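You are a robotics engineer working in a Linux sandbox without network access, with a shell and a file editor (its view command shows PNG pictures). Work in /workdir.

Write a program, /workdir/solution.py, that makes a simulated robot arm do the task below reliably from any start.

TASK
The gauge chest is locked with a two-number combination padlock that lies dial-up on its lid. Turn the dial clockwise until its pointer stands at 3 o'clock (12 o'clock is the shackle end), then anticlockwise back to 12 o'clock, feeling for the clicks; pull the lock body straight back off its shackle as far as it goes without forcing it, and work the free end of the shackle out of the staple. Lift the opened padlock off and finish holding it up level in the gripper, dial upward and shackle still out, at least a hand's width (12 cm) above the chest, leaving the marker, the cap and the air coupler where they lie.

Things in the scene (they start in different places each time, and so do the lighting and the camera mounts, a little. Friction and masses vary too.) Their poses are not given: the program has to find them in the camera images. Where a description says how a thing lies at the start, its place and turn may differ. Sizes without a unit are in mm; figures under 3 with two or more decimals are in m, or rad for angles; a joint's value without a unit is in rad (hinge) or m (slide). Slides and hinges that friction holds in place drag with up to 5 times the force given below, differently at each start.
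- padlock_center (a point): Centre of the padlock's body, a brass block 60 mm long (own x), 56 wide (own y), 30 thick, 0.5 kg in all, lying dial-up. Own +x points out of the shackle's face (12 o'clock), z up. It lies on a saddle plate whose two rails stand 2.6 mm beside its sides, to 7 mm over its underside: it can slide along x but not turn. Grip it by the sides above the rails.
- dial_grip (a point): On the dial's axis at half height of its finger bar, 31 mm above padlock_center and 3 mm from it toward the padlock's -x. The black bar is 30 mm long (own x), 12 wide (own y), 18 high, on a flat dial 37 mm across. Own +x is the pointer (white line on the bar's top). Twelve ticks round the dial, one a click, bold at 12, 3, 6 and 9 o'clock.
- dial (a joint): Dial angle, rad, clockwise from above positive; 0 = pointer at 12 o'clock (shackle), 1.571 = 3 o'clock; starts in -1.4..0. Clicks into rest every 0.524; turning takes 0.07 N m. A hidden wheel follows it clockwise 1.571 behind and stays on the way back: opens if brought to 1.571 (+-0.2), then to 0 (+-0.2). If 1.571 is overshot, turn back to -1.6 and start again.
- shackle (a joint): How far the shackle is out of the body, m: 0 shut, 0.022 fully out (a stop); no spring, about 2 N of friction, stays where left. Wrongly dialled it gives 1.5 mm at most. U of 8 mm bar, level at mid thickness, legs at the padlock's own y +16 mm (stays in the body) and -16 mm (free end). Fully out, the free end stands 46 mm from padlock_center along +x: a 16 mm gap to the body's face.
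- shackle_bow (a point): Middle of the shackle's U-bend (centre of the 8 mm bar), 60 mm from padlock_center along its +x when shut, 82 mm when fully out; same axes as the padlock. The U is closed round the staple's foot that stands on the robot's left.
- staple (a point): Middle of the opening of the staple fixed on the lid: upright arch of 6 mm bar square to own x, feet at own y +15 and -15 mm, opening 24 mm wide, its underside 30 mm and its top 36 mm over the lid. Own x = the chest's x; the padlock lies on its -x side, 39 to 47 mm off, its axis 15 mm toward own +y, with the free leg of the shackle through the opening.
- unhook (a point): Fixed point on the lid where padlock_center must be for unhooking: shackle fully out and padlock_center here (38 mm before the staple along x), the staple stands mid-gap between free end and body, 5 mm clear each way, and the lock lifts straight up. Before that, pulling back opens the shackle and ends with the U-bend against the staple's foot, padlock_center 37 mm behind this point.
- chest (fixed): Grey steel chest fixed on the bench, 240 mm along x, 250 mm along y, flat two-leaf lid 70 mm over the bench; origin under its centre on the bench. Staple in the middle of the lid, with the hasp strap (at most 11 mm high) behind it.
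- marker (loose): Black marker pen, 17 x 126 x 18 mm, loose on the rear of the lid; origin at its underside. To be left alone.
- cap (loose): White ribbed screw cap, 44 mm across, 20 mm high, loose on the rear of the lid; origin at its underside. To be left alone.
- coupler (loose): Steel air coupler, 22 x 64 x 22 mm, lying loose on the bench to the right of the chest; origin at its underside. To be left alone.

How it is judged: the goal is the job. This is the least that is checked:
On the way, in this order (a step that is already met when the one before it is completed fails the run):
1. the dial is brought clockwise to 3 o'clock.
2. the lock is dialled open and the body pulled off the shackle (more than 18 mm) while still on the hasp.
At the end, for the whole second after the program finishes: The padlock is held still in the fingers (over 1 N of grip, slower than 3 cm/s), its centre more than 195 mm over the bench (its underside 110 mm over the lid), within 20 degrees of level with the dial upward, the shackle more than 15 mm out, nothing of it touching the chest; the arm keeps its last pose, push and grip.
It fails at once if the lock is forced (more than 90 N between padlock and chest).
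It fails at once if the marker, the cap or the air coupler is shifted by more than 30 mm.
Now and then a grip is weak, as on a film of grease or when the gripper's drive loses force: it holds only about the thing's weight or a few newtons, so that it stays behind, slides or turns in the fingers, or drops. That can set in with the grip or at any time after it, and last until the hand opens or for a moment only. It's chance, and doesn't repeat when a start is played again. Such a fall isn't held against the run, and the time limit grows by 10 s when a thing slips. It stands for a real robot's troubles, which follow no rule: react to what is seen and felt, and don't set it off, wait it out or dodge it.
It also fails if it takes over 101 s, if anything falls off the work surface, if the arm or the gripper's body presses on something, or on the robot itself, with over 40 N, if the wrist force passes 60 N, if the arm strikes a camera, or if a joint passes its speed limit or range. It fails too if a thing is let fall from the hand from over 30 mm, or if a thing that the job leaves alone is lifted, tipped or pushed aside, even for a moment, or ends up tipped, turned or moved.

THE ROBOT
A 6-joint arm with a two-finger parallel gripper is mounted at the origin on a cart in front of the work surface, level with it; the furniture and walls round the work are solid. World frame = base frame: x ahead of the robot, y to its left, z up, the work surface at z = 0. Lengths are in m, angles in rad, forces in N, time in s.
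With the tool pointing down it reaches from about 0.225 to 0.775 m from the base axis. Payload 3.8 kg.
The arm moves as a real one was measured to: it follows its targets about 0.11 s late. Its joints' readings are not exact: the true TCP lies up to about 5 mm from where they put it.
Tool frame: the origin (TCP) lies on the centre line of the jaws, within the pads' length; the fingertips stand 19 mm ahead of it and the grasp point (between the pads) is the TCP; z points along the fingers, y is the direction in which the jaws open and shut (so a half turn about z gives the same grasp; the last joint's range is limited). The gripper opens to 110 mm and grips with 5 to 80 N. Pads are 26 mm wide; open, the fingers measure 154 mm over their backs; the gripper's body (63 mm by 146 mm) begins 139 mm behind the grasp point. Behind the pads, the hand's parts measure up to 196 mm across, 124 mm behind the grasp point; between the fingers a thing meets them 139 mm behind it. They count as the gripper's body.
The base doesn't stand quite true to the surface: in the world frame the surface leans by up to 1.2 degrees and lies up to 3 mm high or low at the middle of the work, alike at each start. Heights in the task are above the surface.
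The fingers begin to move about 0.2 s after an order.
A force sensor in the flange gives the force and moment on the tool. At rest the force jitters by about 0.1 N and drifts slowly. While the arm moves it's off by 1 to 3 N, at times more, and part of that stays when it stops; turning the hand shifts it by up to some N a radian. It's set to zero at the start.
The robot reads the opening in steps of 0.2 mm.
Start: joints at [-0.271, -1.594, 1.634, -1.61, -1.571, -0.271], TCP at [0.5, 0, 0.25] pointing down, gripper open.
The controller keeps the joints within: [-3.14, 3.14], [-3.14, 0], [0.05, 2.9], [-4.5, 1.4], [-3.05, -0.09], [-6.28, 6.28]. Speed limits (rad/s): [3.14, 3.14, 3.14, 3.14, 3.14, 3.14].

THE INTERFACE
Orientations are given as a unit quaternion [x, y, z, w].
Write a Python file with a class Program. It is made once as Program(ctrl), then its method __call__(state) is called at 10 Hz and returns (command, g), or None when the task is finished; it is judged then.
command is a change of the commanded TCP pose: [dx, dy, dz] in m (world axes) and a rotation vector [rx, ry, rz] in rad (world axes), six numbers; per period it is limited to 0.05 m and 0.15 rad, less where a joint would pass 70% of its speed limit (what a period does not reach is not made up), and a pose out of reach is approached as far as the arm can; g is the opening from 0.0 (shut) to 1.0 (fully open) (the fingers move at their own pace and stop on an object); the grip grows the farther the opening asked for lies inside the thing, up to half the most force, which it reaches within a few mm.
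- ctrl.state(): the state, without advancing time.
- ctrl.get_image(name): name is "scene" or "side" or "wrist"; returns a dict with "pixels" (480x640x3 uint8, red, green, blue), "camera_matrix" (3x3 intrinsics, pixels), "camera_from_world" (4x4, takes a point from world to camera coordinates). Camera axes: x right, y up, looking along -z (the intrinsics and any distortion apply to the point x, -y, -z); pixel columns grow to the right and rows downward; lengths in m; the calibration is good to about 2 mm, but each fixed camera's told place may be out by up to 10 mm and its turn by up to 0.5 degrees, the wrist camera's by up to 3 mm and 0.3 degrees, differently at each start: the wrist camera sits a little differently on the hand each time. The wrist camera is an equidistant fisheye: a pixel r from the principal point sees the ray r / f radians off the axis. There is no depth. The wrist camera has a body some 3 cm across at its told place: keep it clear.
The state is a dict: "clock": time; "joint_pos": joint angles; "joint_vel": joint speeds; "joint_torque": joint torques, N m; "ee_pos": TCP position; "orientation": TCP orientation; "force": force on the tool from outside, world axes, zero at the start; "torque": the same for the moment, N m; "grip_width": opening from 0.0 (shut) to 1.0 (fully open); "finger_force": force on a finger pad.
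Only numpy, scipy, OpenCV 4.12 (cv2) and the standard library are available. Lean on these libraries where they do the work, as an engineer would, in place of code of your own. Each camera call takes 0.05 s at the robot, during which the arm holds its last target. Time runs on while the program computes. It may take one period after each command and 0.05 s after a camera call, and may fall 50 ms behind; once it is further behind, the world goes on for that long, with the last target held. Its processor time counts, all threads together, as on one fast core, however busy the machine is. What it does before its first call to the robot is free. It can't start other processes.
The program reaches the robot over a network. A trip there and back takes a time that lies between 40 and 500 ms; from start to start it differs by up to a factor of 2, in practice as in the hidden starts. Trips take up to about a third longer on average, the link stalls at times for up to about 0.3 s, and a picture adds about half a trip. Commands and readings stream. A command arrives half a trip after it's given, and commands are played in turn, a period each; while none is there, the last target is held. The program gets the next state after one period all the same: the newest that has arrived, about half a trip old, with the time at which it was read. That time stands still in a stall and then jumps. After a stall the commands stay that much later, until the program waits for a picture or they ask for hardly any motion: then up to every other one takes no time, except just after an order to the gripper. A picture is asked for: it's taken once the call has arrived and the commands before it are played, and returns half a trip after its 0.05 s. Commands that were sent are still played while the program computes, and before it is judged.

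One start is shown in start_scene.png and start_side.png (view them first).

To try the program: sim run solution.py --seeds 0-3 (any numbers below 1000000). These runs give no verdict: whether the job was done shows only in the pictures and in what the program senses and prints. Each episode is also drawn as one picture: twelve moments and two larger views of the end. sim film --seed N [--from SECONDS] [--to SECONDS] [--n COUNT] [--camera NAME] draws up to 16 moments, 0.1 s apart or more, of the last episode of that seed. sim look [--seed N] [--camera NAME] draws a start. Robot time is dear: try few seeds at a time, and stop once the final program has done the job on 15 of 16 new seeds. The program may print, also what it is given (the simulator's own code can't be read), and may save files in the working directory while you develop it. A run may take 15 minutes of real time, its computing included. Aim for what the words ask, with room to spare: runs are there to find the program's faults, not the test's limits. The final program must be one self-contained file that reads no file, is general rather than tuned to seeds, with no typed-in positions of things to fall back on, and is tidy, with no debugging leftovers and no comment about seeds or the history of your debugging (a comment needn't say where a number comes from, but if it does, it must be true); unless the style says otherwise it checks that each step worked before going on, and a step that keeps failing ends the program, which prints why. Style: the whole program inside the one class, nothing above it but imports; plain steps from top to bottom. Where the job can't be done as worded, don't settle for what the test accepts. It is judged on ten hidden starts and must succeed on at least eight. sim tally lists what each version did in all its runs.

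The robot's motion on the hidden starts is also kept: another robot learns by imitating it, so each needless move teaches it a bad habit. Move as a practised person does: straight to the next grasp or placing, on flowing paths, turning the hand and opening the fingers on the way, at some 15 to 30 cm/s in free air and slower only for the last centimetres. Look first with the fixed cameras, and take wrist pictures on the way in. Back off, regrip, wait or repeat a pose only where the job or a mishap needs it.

View /workdir/start_scene.png

View /workdir/start_side.png

```bash
cd /workdir; ls -la; sim --help; sim run --help; sim look --help; sim film --help; nproc; python3 -V
```

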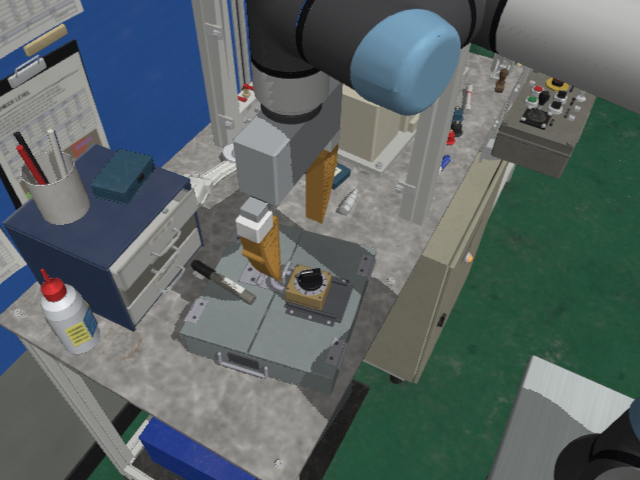

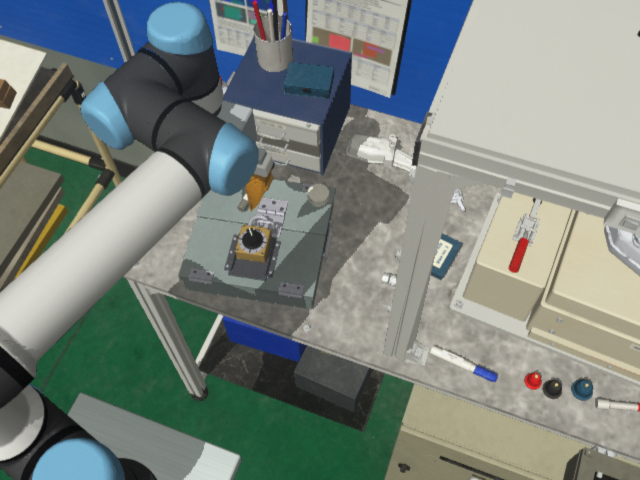

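```text
total 848
drwxr-xr-x  3 agent agent   4096 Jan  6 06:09 .
drwxr-xr-x 23 root  root    4096 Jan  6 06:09 ..
drwxr-xr-x  2 agent agent   4096 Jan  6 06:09 pics
-rw-r--r--  1 agent agent 406417 Jan  1  1970 start_scene.png
-rw-r--r--  1 agent agent 444381 Jan  1  1970 start_side.png
usage: sim [-h] {run,look,film,tally} ...

positional arguments:
  {run,look,film,tally}

options:
  -h, --help            show this help message and exit
usage: sim run [-h] [--seeds SEEDS] [--film] program

positional arguments:
  program

options:
  -h, --help     show this help message and exit
  --seeds SEEDS
  --film
usage: sim look [-h] [--seed SEED] [--camera CAMERA]

options:
  -h, --help       show this help message and exit
  --seed SEED
  --camera CAMERA
usage: sim film [-h] [--seed SEED] [--from START] [--to STOP] [--n N]
                [--camera CAMERA]

options:
  -h, --help       show this help message and exit
  --seed SEED
  --from START
  --to STOP
  --n N
  --camera CAMERA
4
Python 3.13.15
```

```bash
cd /workdir; mkdir -p d; cat > probe.py <<'E'
import numpy as np, cv2, pickle, time
class Program:
    def __init__(s, ctrl):
        s.c=ctrl
        st=ctrl.state(); print(st)
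        out={'st':st}
        for n in ('scene','side','wrist'):
            im=ctrl.get_image(n); out[n]=im; print(n, {k:v for k,v in im.items() if k!='pixels'}, ctrl.state()['clock'])
        pickle.dump(out,open('/workdir/d/p%d.pkl'%(time.time()*1000),'wb'))
    def __call__(s,st):
        print(st['clock']); return None
E
sim run probe.py --seeds 0-5; ls d pics; sim look --seed 0 --camera wrist
```

```text
seed 0: ran (1.94 s)
  peaks (forces smoothed over 0.04 s; joint_speed as a share of its limit): {'wrist_N': 0.02, 'joint_speed': 0.0}
  printed:
    {'clock': 0.0, 'joint_pos': array([-0.271332, -1.59432 ,  1.633848, -1.610292, -1.5708  , -0.271368]), 'joint_vel': array([ 0.00165962, -0.00093458, -0.00320536, -0.00147264, -0.00263308,
           -0.00016935]), 'joint_torque': array([ 4.17868203e-02, -2.30258700e+01, -2.45909105e+01, -2.87908153e+00,
            1.20744586e-02,  1.50642886e-02]), 'ee_pos': array([ 4.99977797e-01, -2.80705476e-06,  2.50088242e-01]), 'orientation': array([-1.80000297e-05,  1.00000000e+00,  2.56291120e-06, -1.60642464e-05]), 'force': array([0., 0., 0.]), 'torque': array([-9.06042205e-05, -1.27483033e-03,  7.71158123e-04]), 'finger_force': 0.0, 'grip_width': 0.9995475113122171}
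    scene {'camera_matrix': array([[561.86884772,   0.        , 314.00948442],
           [  0.        , 561.86884772, 239.37986274],
           [  0.        ,   0.        ,   1.        ]]), 'camera_from_world': array([[-0.91017708, -0.41420245, -0.00374296,  0.41308936],
           [ 0.30715915, -0.68096526,  0.66478535, -0.33197675],
           [-0.27790454,  0.60392271,  0.74702505, -0.77058914],
           [ 0.        ,  0.        ,  0.        ,  1.        ]])} 0.1583
    side {'camera_matrix': array([[711.56918026,   0.        , 320.55178098],
           [  0.        , 711.56918026, 242.2795593 ],
           [  0.        ,   0.        ,   1.        ]]), 'camera_from_world': array([[ 0.34960519, -0.93677005, -0.01543023, -0.33040046],
           [ 0.81771932,  0.29705381,  0.49304578, -0.43946059],
           [-0.45728691, -0.18498896,  0.86986652, -1.17804297],
           [ 0.        ,  0.        ,  0.        ,  1.        ]])} 0.3833
    wrist {'camera_matrix': array([[403.33105556,   0.        , 317.4241294 ],
           [  0.        , 403.33105556, 238.03672518],
           [  0.        ,   0.        ,   1.        ]]), 'camera_from_world': array([[ 7.03321420e-04, -9.99999752e-01, -2.53589950e-05,
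            -5.37092194e-03],
           [ 9.67312784e-01,  6.86762639e-04, -2.53585305e-01,
            -4.50028283e-01],
           [ 2.53585260e-01,  1.53821897e-04,  9.67313027e-01,
            -5.86420046e-01],
           [ 0.00000000e+00,  0.00000000e+00,  0.00000000e+00,
             1.00000000e+00]])} 0.5917
    0.5917
seed 1: ran (2.03 s)
  peaks (forces smoothed over 0.04 s; joint_speed as a share of its limit): {'wrist_N': 0.02, 'joint_speed': 0.0}
  printed:
    {'clock': 0.0, 'joint_pos': array([-0.271296, -1.594284,  1.633812, -1.610328, -1.570788, -0.271284]), 'joint_vel': array([-0.00058271,  0.0006461 , -0.00272711, -0.00025806,  0.0036066 ,
            0.00265995]), 'joint_torque': array([  0.049948  , -23.07522059, -24.57228385,  -2.87349252,
             0.05366204,   0.03505696]), 'ee_pos': array([5.00004748e-01, 1.17099856e-05, 2.50092201e-01]), 'orientation': array([5.99999235e-06, 1.00000000e+00, 3.51896278e-06, 2.88511493e-06]), 'force': array([0., 0., 0.]), 'torque': array([0.01477601, 0.0098501 , 0.00556776]), 'finger_force': 0.0, 'grip_width': 0.9995475113122171}
    scene {'camera_matrix': array([[561.86884772,   0.        , 314.00948442],
           [  0.        , 561.86884772, 239.37986274],
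           [  0.        ,   0.        ,   1.        ]]), 'camera_from_world': array([[-0.88124106, -0.47261678,  0.00689712,  0.44595129],
           [ 0.35800572, -0.65786767,  0.66260246, -0.34570931],
           [-0.30861965,  0.58638171,  0.74893952, -0.76166874],
           [ 0.        ,  0.        ,  0.        ,  1.        ]])} 0.1667
    side {'camera_matrix': array([[711.56918026,   0.        , 320.55178098],
           [  0.        , 711.56918026, 242.2795593 ],
           [  0.        ,   0.        ,   1.        ]]), 'camera_from_world': array([[ 0.35039102, -0.9365954 , -0.00389787, -0.34635771],
           [ 0.82757422,  0.30765082,  0.46954434, -0.43289131],
           [-0.43857388, -0.1677499 ,  0.88290029, -1.19816874],
           [ 0.        ,  0.        ,  0.        ,  1.        ]])} 0.4333
    wrist {'camera_matrix': array([[403.33105556,   0.        , 317.4241294 ],
           [  0.        , 403.33105556, 238.03672518],
           [  0.        ,   0.        ,   1.        ]]), 'camera_from_world': array([[ 7.03467287e-04, -9.99999752e-01, -2.53348859e-05,
            -5.37307215e-03],
           [ 9.67312832e-01,  6.86897654e-04, -2.53585122e-01,
            -4.50028254e-01],
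           [ 2.53585076e-01,  1.53882077e-04,  9.67313075e-01,
            -5.86419443e-01],
           [ 0.00000000e+00,  0.00000000e+00,  0.00000000e+00,
             1.00000000e+00]])} 0.6667
    0.6667
seed 2: ran (1.98 s)
  peaks (forces smoothed over 0.04 s; joint_speed as a share of its limit): {'wrist_N': 0.02, 'joint_speed': 0.0}
  printed:
    {'clock': 0.0, 'joint_pos': array([-0.271248, -1.594284,  1.633824, -1.610292, -1.570824, -0.27126 ]), 'joint_vel': array([-0.00098707, -0.00137841,  0.00210386,  0.00104683,  0.00203542,
           -0.00255364]), 'joint_torque': array([ 4.19220188e-02, -2.31083946e+01, -2.45923812e+01, -2.87983179e+00,
            1.54893568e-02, -2.70989797e-02]), 'ee_pos': array([4.99986554e-01, 2.87265303e-05, 2.50082702e-01]), 'orientation': array([-6.00030666e-06,  1.00000000e+00, -7.39222010e-06, -2.50603838e-05]), 'force': array([0., 0., 0.]), 'torque': array([-0.00022683,  0.00214663,  0.00161876]), 'finger_force': 0.0, 'grip_width': 0.9995475113122171}
    scene {'camera_matrix': array([[561.86884772,   0.        , 314.00948442],
           [  0.        , 561.86884772, 239.37986274],
           [  0.        ,   0.        ,   1.        ]]), 'camera_from_world': array([[-0.8887191 , -0.45830041,  0.01179434,  0.40918618],
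           [ 0.35107528, -0.66379691,  0.66039368, -0.3461723 ],
           [-0.29482964,  0.59104518,  0.75082693, -0.77086456],
           [ 0.        ,  0.        ,  0.        ,  1.        ]])} 0.1667
    side {'camera_matrix': array([[711.56918026,   0.        , 320.55178098],
           [  0.        , 711.56918026, 242.2795593 ],
           [  0.        ,   0.        ,   1.        ]]), 'camera_from_world': array([[ 0.38663644, -0.9221293 , -0.01377708, -0.33141149],
           [ 0.79963206,  0.32775762,  0.50315356, -0.47053452],
           [-0.4594571 , -0.20555409,  0.8640872 , -1.18428505],
           [ 0.        ,  0.        ,  0.        ,  1.        ]])} 0.375
    wrist {'camera_matrix': array([[403.33105556,   0.        , 317.4241294 ],
           [  0.        , 403.33105556, 238.03672518],
           [  0.        ,   0.        ,   1.        ]]), 'camera_from_world': array([[ 7.03273372e-04, -9.99999752e-01, -2.53849860e-05,
            -5.37791082e-03],
           [ 9.67312859e-01,  6.86722798e-04, -2.53585018e-01,
            -4.50029590e-01],
           [ 2.53584972e-01,  1.53784367e-04,  9.67313102e-01,
            -5.86420355e-01],
           [ 0.00000000e+00,  0.00000000e+00,  0.00000000e+00,
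             1.00000000e+00]])} 0.6167
    0.6167
seed 3: ran (1.8 s)
  peaks (forces smoothed over 0.04 s; joint_speed as a share of its limit): {'wrist_N': 0.02, 'joint_speed': 0.0}
  printed:
    {'clock': 0.0, 'joint_pos': array([-0.271284, -1.594284,  1.6338  , -1.610292, -1.57074 , -0.271296]), 'joint_vel': array([-0.00152108,  0.00169463,  0.00039671,  0.0016923 , -0.00056993,
           -0.00179216]), 'joint_torque': array([ 1.04231686e-02, -2.31641303e+01, -2.46008598e+01, -2.83760955e+00,
            3.32486888e-02, -5.38655856e-03]), 'ee_pos': array([5.00001620e-01, 3.46376446e-05, 2.50094502e-01]), 'orientation': array([-5.99971376e-06,  1.00000000e+00,  2.98568808e-05, -2.24460970e-06]), 'force': array([0., 0., 0.]), 'torque': array([-0.01163233,  0.00182194,  0.00886762]), 'finger_force': 0.0, 'grip_width': 0.9995475113122171}
    scene {'camera_matrix': array([[561.86884772,   0.        , 314.00948442],
           [  0.        , 561.86884772, 239.37986274],
           [  0.        ,   0.        ,   1.        ]]), 'camera_from_world': array([[-0.88000482, -0.4742122 ,  0.02672671,  0.41698645],
           [ 0.37107551, -0.65130766,  0.6618922 , -0.35643121],
           [-0.29647004,  0.59238596,  0.74912242, -0.77713438],
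           [ 0.        ,  0.        ,  0.        ,  1.        ]])} 0.125
    side {'camera_matrix': array([[711.56918026,   0.        , 320.55178098],
           [  0.        , 711.56918026, 242.2795593 ],
           [  0.        ,   0.        ,   1.        ]]), 'camera_from_world': array([[ 0.41792692, -0.90822766,  0.0214384 , -0.35927175],
           [ 0.78264721,  0.37192219,  0.49913648, -0.42823251],
           [-0.46130298, -0.19182386,  0.86625814, -1.19102916],
           [ 0.        ,  0.        ,  0.        ,  1.        ]])} 0.3
    wrist {'camera_matrix': array([[403.33105556,   0.        , 317.4241294 ],
           [  0.        , 403.33105556, 238.03672518],
           [  0.        ,   0.        ,   1.        ]]), 'camera_from_world': array([[ 7.03327010e-04, -9.99999752e-01, -2.54564469e-05,
            -5.37304002e-03],
           [ 9.67312765e-01,  6.86792747e-04, -2.53585377e-01,
            -4.50028192e-01],
           [ 2.53585332e-01,  1.53729099e-04,  9.67313008e-01,
            -5.86419554e-01],
           [ 0.00000000e+00,  0.00000000e+00,  0.00000000e+00,
             1.00000000e+00]])} 0.4667
    0.4667
seed 4: ran (1.77 s)
  peaks (forces smoothed over 0.04 s; joint_speed as a share of its limit): {'wrist_N': 0.02, 'joint_speed': 0.0}
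  printed:
    {'clock': 0.0, 'joint_pos': array([-0.271284, -1.594284,  1.633824, -1.610268, -1.570788, -0.271308]), 'joint_vel': array([-0.00031626,  0.00084234, -0.00088046, -0.00157049, -0.00142597,
            0.00060198]), 'joint_torque': array([ 3.53586936e-02, -2.31375950e+01, -2.46010284e+01, -2.86490736e+00,
           -1.81676772e-02, -2.05840126e-02]), 'ee_pos': array([4.99982211e-01, 2.39783000e-05, 2.50080302e-01]), 'orientation': array([-1.19998578e-05,  9.99999999e-01,  1.31662348e-05, -3.17981425e-05]), 'force': array([0., 0., 0.]), 'torque': array([ 0.00206349, -0.0038594 ,  0.01806011]), 'finger_force': 0.0, 'grip_width': 0.9995475113122171}
    scene {'camera_matrix': array([[561.86884772,   0.        , 314.00948442],
           [  0.        , 561.86884772, 239.37986274],
           [  0.        ,   0.        ,   1.        ]]), 'camera_from_world': array([[-0.88908394, -0.45730941,  0.0199463 ,  0.42736208],
           [ 0.3548614 , -0.66107329,  0.66110173, -0.35286854],
           [-0.28914207,  0.5948531 ,  0.7500311 , -0.79592004],
           [ 0.        ,  0.        ,  0.        ,  1.        ]])} 0.125
    side {'camera_matrix': array([[711.56918026,   0.        , 320.55178098],
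           [  0.        , 711.56918026, 242.2795593 ],
           [  0.        ,   0.        ,   1.        ]]), 'camera_from_world': array([[ 0.36822675, -0.92970817,  0.00719594, -0.35280685],
           [ 0.80721211,  0.32353131,  0.49369637, -0.4493775 ],
           [-0.46132166, -0.17598356,  0.86960457, -1.19155548],
           [ 0.        ,  0.        ,  0.        ,  1.        ]])} 0.2833
    wrist {'camera_matrix': array([[403.33105556,   0.        , 317.4241294 ],
           [  0.        , 403.33105556, 238.03672518],
           [  0.        ,   0.        ,   1.        ]]), 'camera_from_world': array([[ 7.03513616e-04, -9.99999752e-01, -2.53561394e-05,
            -5.37233469e-03],
           [ 9.67312857e-01,  6.86947873e-04, -2.53585026e-01,
            -4.50028043e-01],
           [ 2.53584980e-01,  1.53873199e-04,  9.67313100e-01,
            -5.86419206e-01],
           [ 0.00000000e+00,  0.00000000e+00,  0.00000000e+00,
             1.00000000e+00]])} 0.4417
    0.4417
seed 5: ran (2.16 s)
  peaks (forces smoothed over 0.04 s; joint_speed as a share of its limit): {'wrist_N': 0.02, 'joint_speed': 0.0}
  printed:
    {'clock': 0.0, 'joint_pos': array([-0.271284, -1.59432 ,  1.633812, -1.610352, -1.570776, -0.271344]), 'joint_vel': array([ 0.00091924,  0.00349665, -0.001539  , -0.00301722,  0.00107001,
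           -0.00022033]), 'joint_torque': array([ 3.90812911e-02, -2.32065712e+01, -2.46387237e+01, -2.84756128e+00,
           -2.82685924e-02,  1.75316700e-02]), 'ee_pos': array([5.00010215e-01, 2.02036881e-05, 2.50111944e-01]), 'orientation': array([-3.00003235e-05,  9.99999999e-01,  1.25948298e-06,  3.33957724e-05]), 'force': array([0., 0., 0.]), 'torque': array([-0.01738089, -0.00611305, -0.00148283]), 'finger_force': 0.0, 'grip_width': 0.9995475113122171}
    scene {'camera_matrix': array([[561.86884772,   0.        , 314.00948442],
           [  0.        , 561.86884772, 239.37986274],
           [  0.        ,   0.        ,   1.        ]]), 'camera_from_world': array([[-0.88066243, -0.47370801,  0.00586623,  0.44411602],
           [ 0.34690259, -0.6363888 ,  0.68896146, -0.36345526],
           [-0.32263335,  0.60877748,  0.72477424, -0.75810595],
           [ 0.        ,  0.        ,  0.        ,  1.        ]])} 0.1167
    side {'camera_matrix': array([[711.56918026,   0.        , 320.55178098],
           [  0.        , 711.56918026, 242.2795593 ],
           [  0.        ,   0.        ,   1.        ]]), 'camera_from_world': array([[ 0.41165606, -0.91122963, -0.01413662, -0.33411151],
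           [ 0.79877531,  0.3532991 ,  0.48696792, -0.43556387],
           [-0.43874514, -0.21175527,  0.87330545, -1.19138187],
           [ 0.        ,  0.        ,  0.        ,  1.        ]])} 0.525
    wrist {'camera_matrix': array([[403.33105556,   0.        , 317.4241294 ],
           [  0.        , 403.33105556, 238.03672518],
           [  0.        ,   0.        ,   1.        ]]), 'camera_from_world': array([[ 7.03317711e-04, -9.99999752e-01, -2.53021076e-05,
            -5.37666944e-03],
           [ 9.67312804e-01,  6.86744638e-04, -2.53585227e-01,
            -4.50029431e-01],
           [ 2.53585182e-01,  1.53875929e-04,  9.67313048e-01,
            -5.86420587e-01],
           [ 0.00000000e+00,  0.00000000e+00,  0.00000000e+00,
             1.00000000e+00]])} 0.775
    0.775
6 run
d:
p1799215808230.pkl
p1799215808394.pkl
p1799215809076.pkl
p1799215809099.pkl
p1799215819068.pkl
p1799215819247.pkl

pics:
picture: /workdir/pics/look_1.png
```

```bash
cd /workdir; cat > v.py <<'E'
import pickle,glob,cv2,numpy as np
fs=sorted(glob.glob('d/p*.pkl'))
D=[pickle.load(open(f,'rb')) for f in fs]
def grid(ims,n): 
    return np.vstack([np.hstack(ims[i:i+n]) for i in range(0,len(ims),n)])[:,:,::-1]
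cv2.imwrite('w.png',grid([d['wrist']['pixels'] for d in D],3))
cv2.imwrite('s.png',grid([cv2.resize(d['scene']['pixels'][190:390,190:410],None,fx=3,fy=3,interpolation=cv2.INTER_CUBIC) for d in D],3))
cv2.imwrite('t.png',grid([cv2.resize(d['side']['pixels'][140:340,150:370],None,fx=3,fy=3,interpolation=cv2.INTER_CUBIC) for d in D],3))
for n in('scene','side','wrist'): print(np.linalg.inv(D[0][n]['camera_from_world'])[:3,3])
E
python3 v.py
```

View /workdir/w.png

View /workdir/s.png

View /workdir/t.png

```text
[0.28169056 0.4299617  0.79643588]
[-0.0458752  -0.39221036  1.25977514]
[ 0.5840291  -0.00497371  0.45313059]
```

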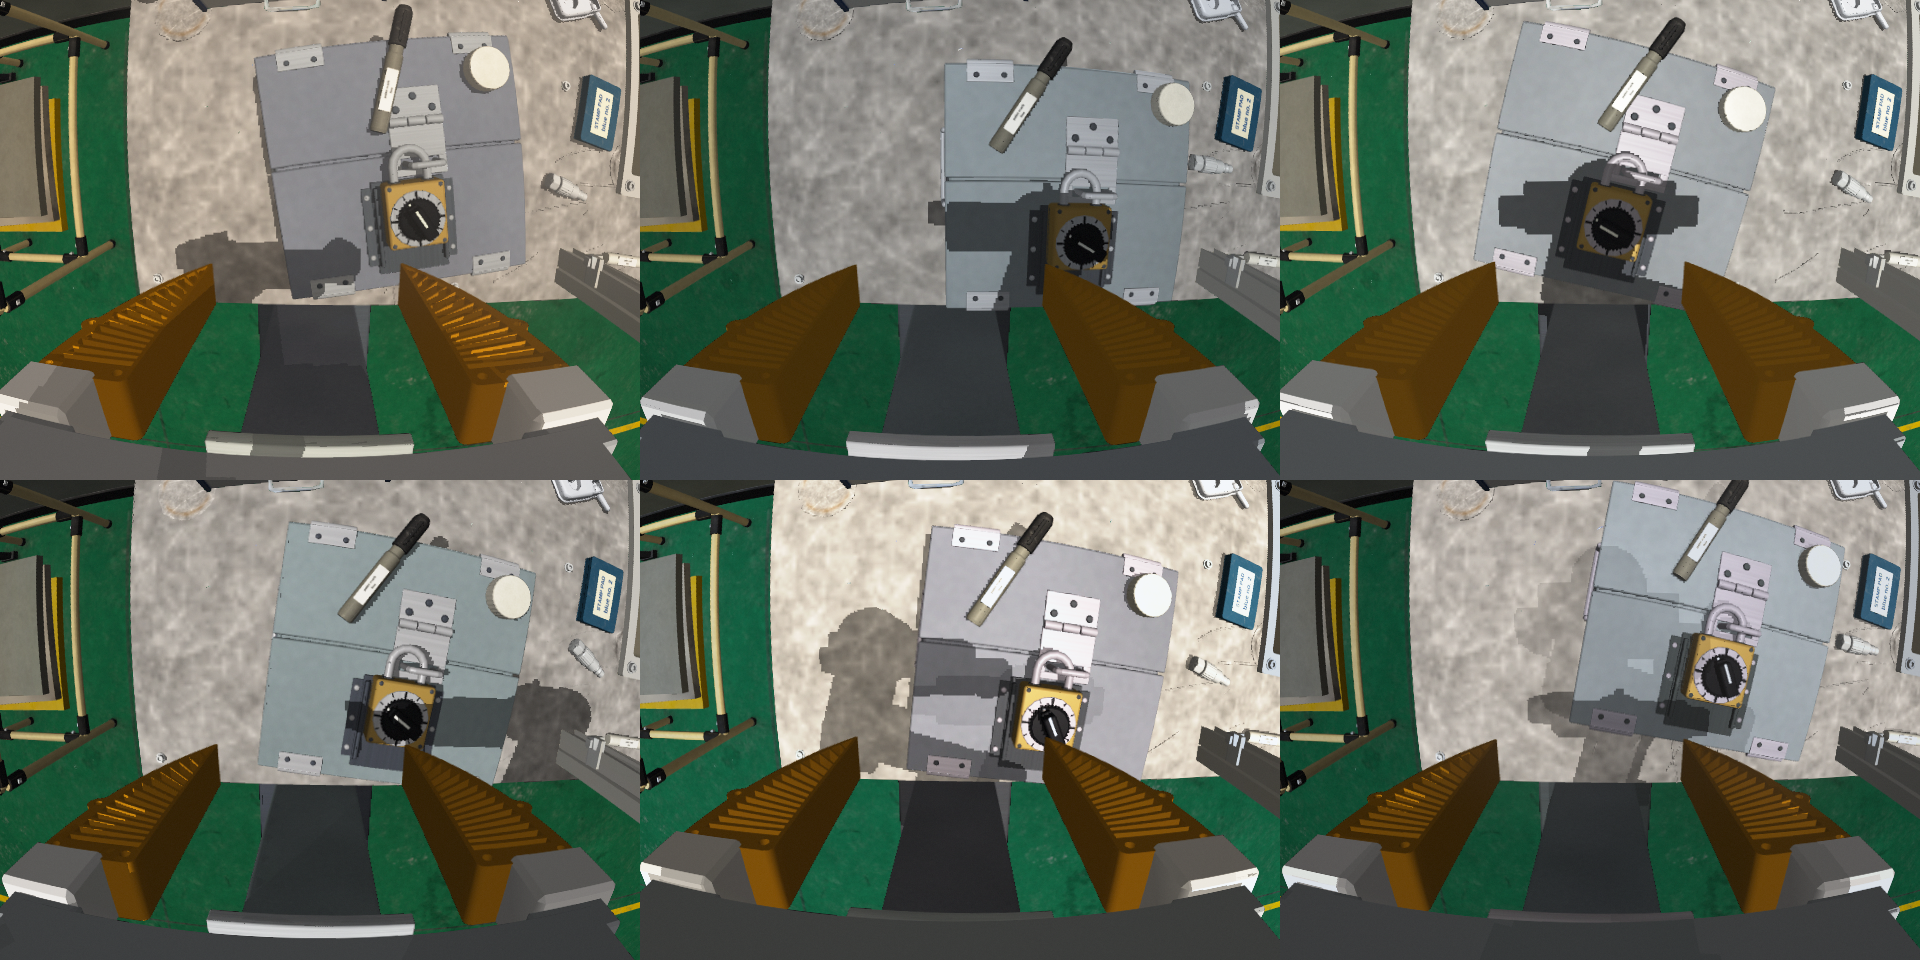

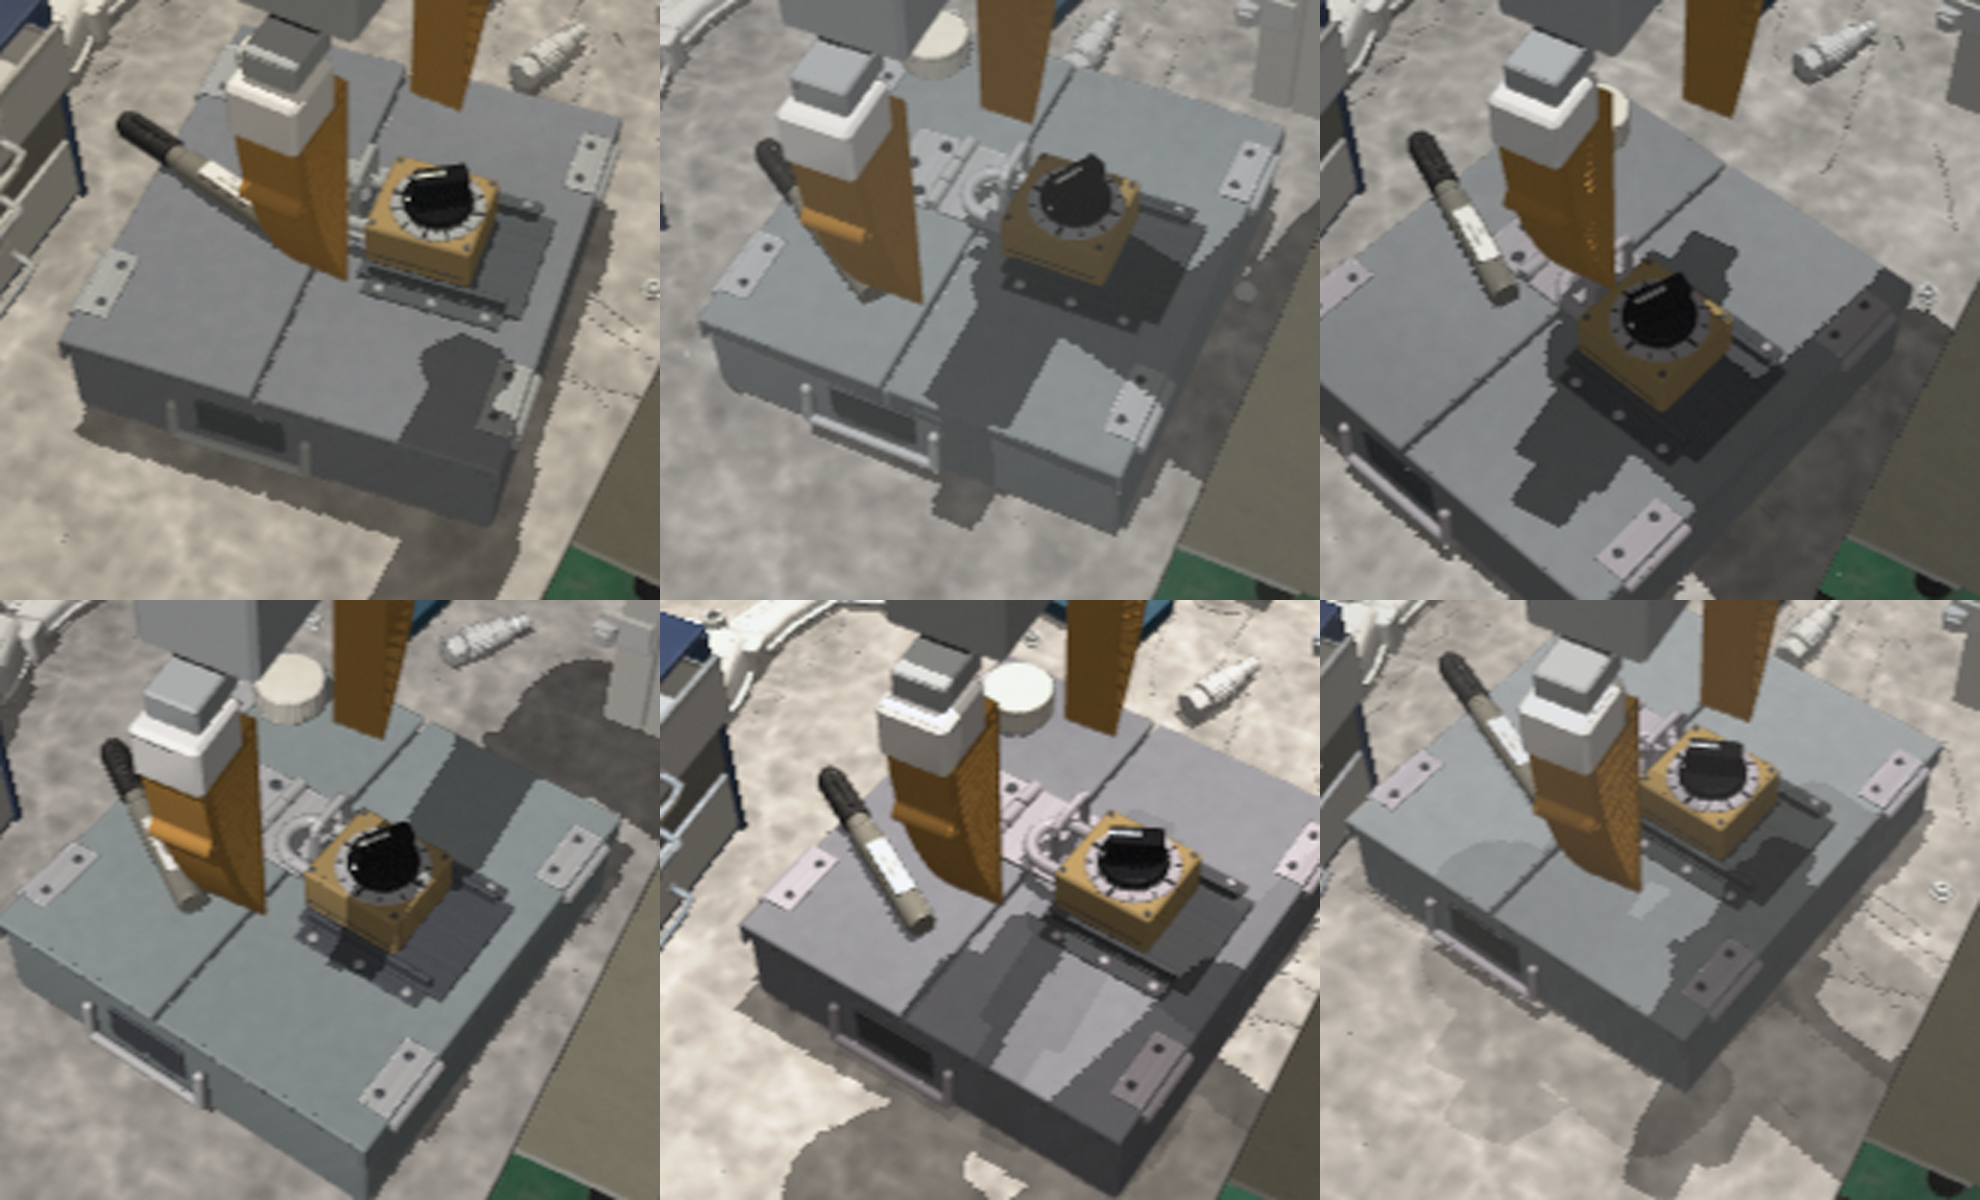

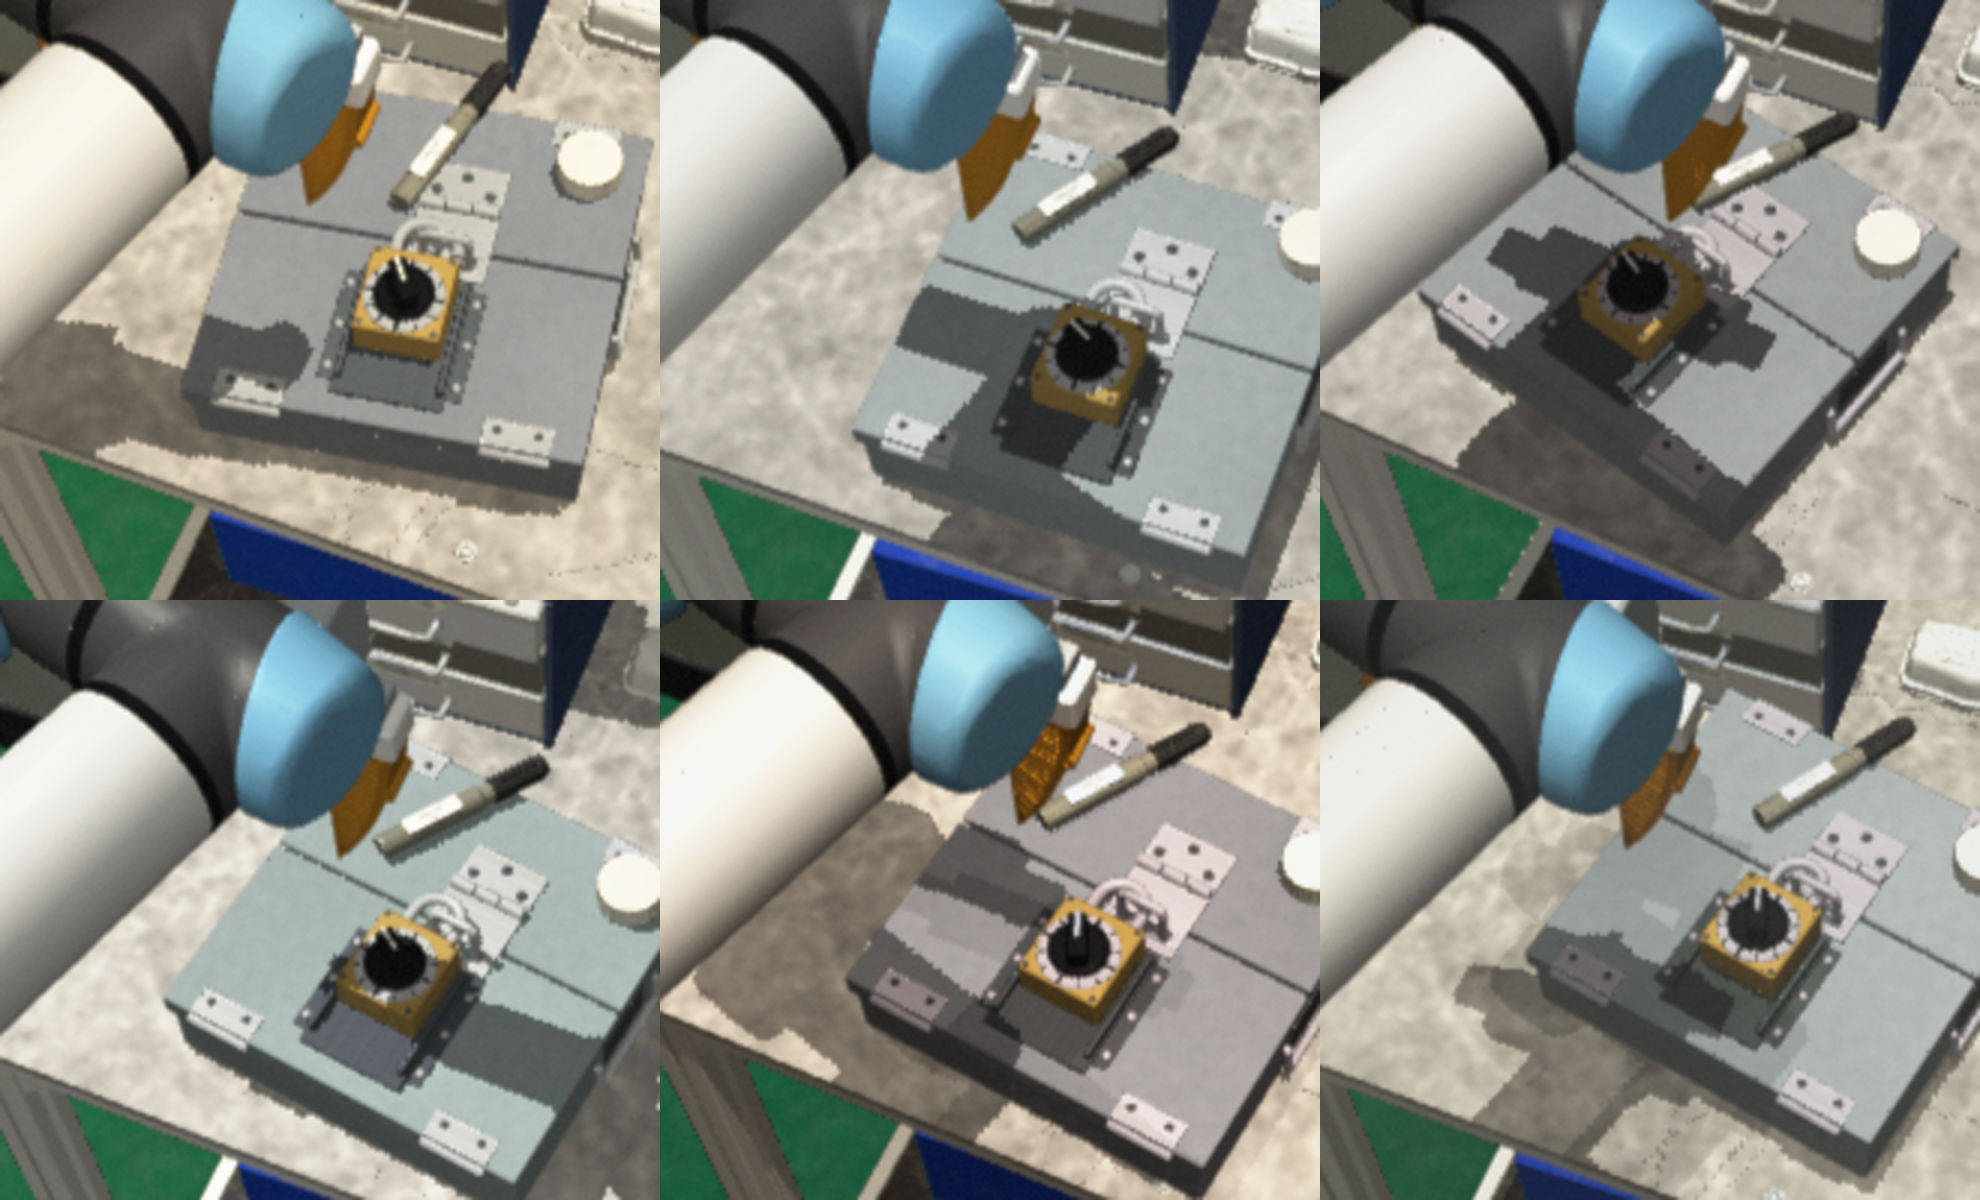

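```bash
cd /workdir; cat > lib.py <<'E'
import pickle,glob,cv2,numpy as np
def grid(ims,n): 
    ims=list(ims)
    while len(ims)%n: ims.append(np.zeros_like(ims[0]))
    return np.vstack([np.hstack(ims[i:i+n]) for i in range(0,len(ims),n)])[:,:,::-1]
def project(im,P,fish):
    T=im['camera_from_world'];K=im['camera_matrix']
    c=(P@T[:3,:3].T+T[:3,3])*[1,-1,-1]
    if fish:
        r=np.hypot(c[...,0],c[...,1]); s=np.arctan2(r,c[...,2])/np.maximum(r,1e-9)
    else: s=1/c[...,2]
    return c[...,:2]*s[...,None]*K[0,0]+K[:2,2]
def rect(im,fish,c,half,res,z,yaw=0):
    a=np.arange(half,-half,-res); X,Y=np.meshgrid(a,a,indexing='ij')
    P=np.stack([c[0]+X*np.cos(yaw)-Y*np.sin(yaw),c[1]+X*np.sin(yaw)+Y*np.cos(yaw),X*0+z],-1)
    uv=project(im,P,fish).astype('f4')
    return cv2.remap(im['pixels'],uv,None,cv2.INTER_CUBIC)
E
cat > v.py <<'E'
from lib import *
D=[pickle.load(open(f,'rb')) for f in sorted(glob.glob('d/p*.pkl'))]
ims=[rect(d[n],n=='wrist',(.5,-.06),.16,.001,.103) for n in('scene','side','wrist') for d in D]
cv2.imwrite('w.png',grid(ims,6))
def ch(i):
    f=i.astype('f4')+4; l=np.log(f); a=l[...,0]-l[...,1]; b=l[...,1]-l[...,2]
    return np.clip(np.dstack([a*400,b*160,b*0]),0,255).astype('u1')
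cv2.imwrite('s.png',grid([ch(i) for i in ims],6))
for d in D:
    h=cv2.cvtColor(d['wrist']['pixels'],cv2.COLOR_RGB2HSV); print(h[350,160],h[350,440],d['wrist']['pixels'][350,160])
cv2.imwrite('t.png',grid([cv2.resize(d['wrist']['pixels'][220:320,170:450],None,fx=3.4,fy=3.4,interpolation=cv2.INTER_NEAREST) for d in D],2))
E
python3 v.py
```

View /workdir/w.png

View /workdir/s.png

View /workdir/t.png

```text
[ 18 227  74] [ 18 214  75] [74 47  8]
[ 19 221  67] [ 19 229  69] [67 45  9]
[ 18 217  81] [ 18 219  79] [81 53 12]
[ 19 225  51] [ 18 210  51] [51 34  6]
[ 17 209  56] [ 18 228  57] [56 36 10]
[ 18 224  50] [ 19 213  48] [50 33  6]
```

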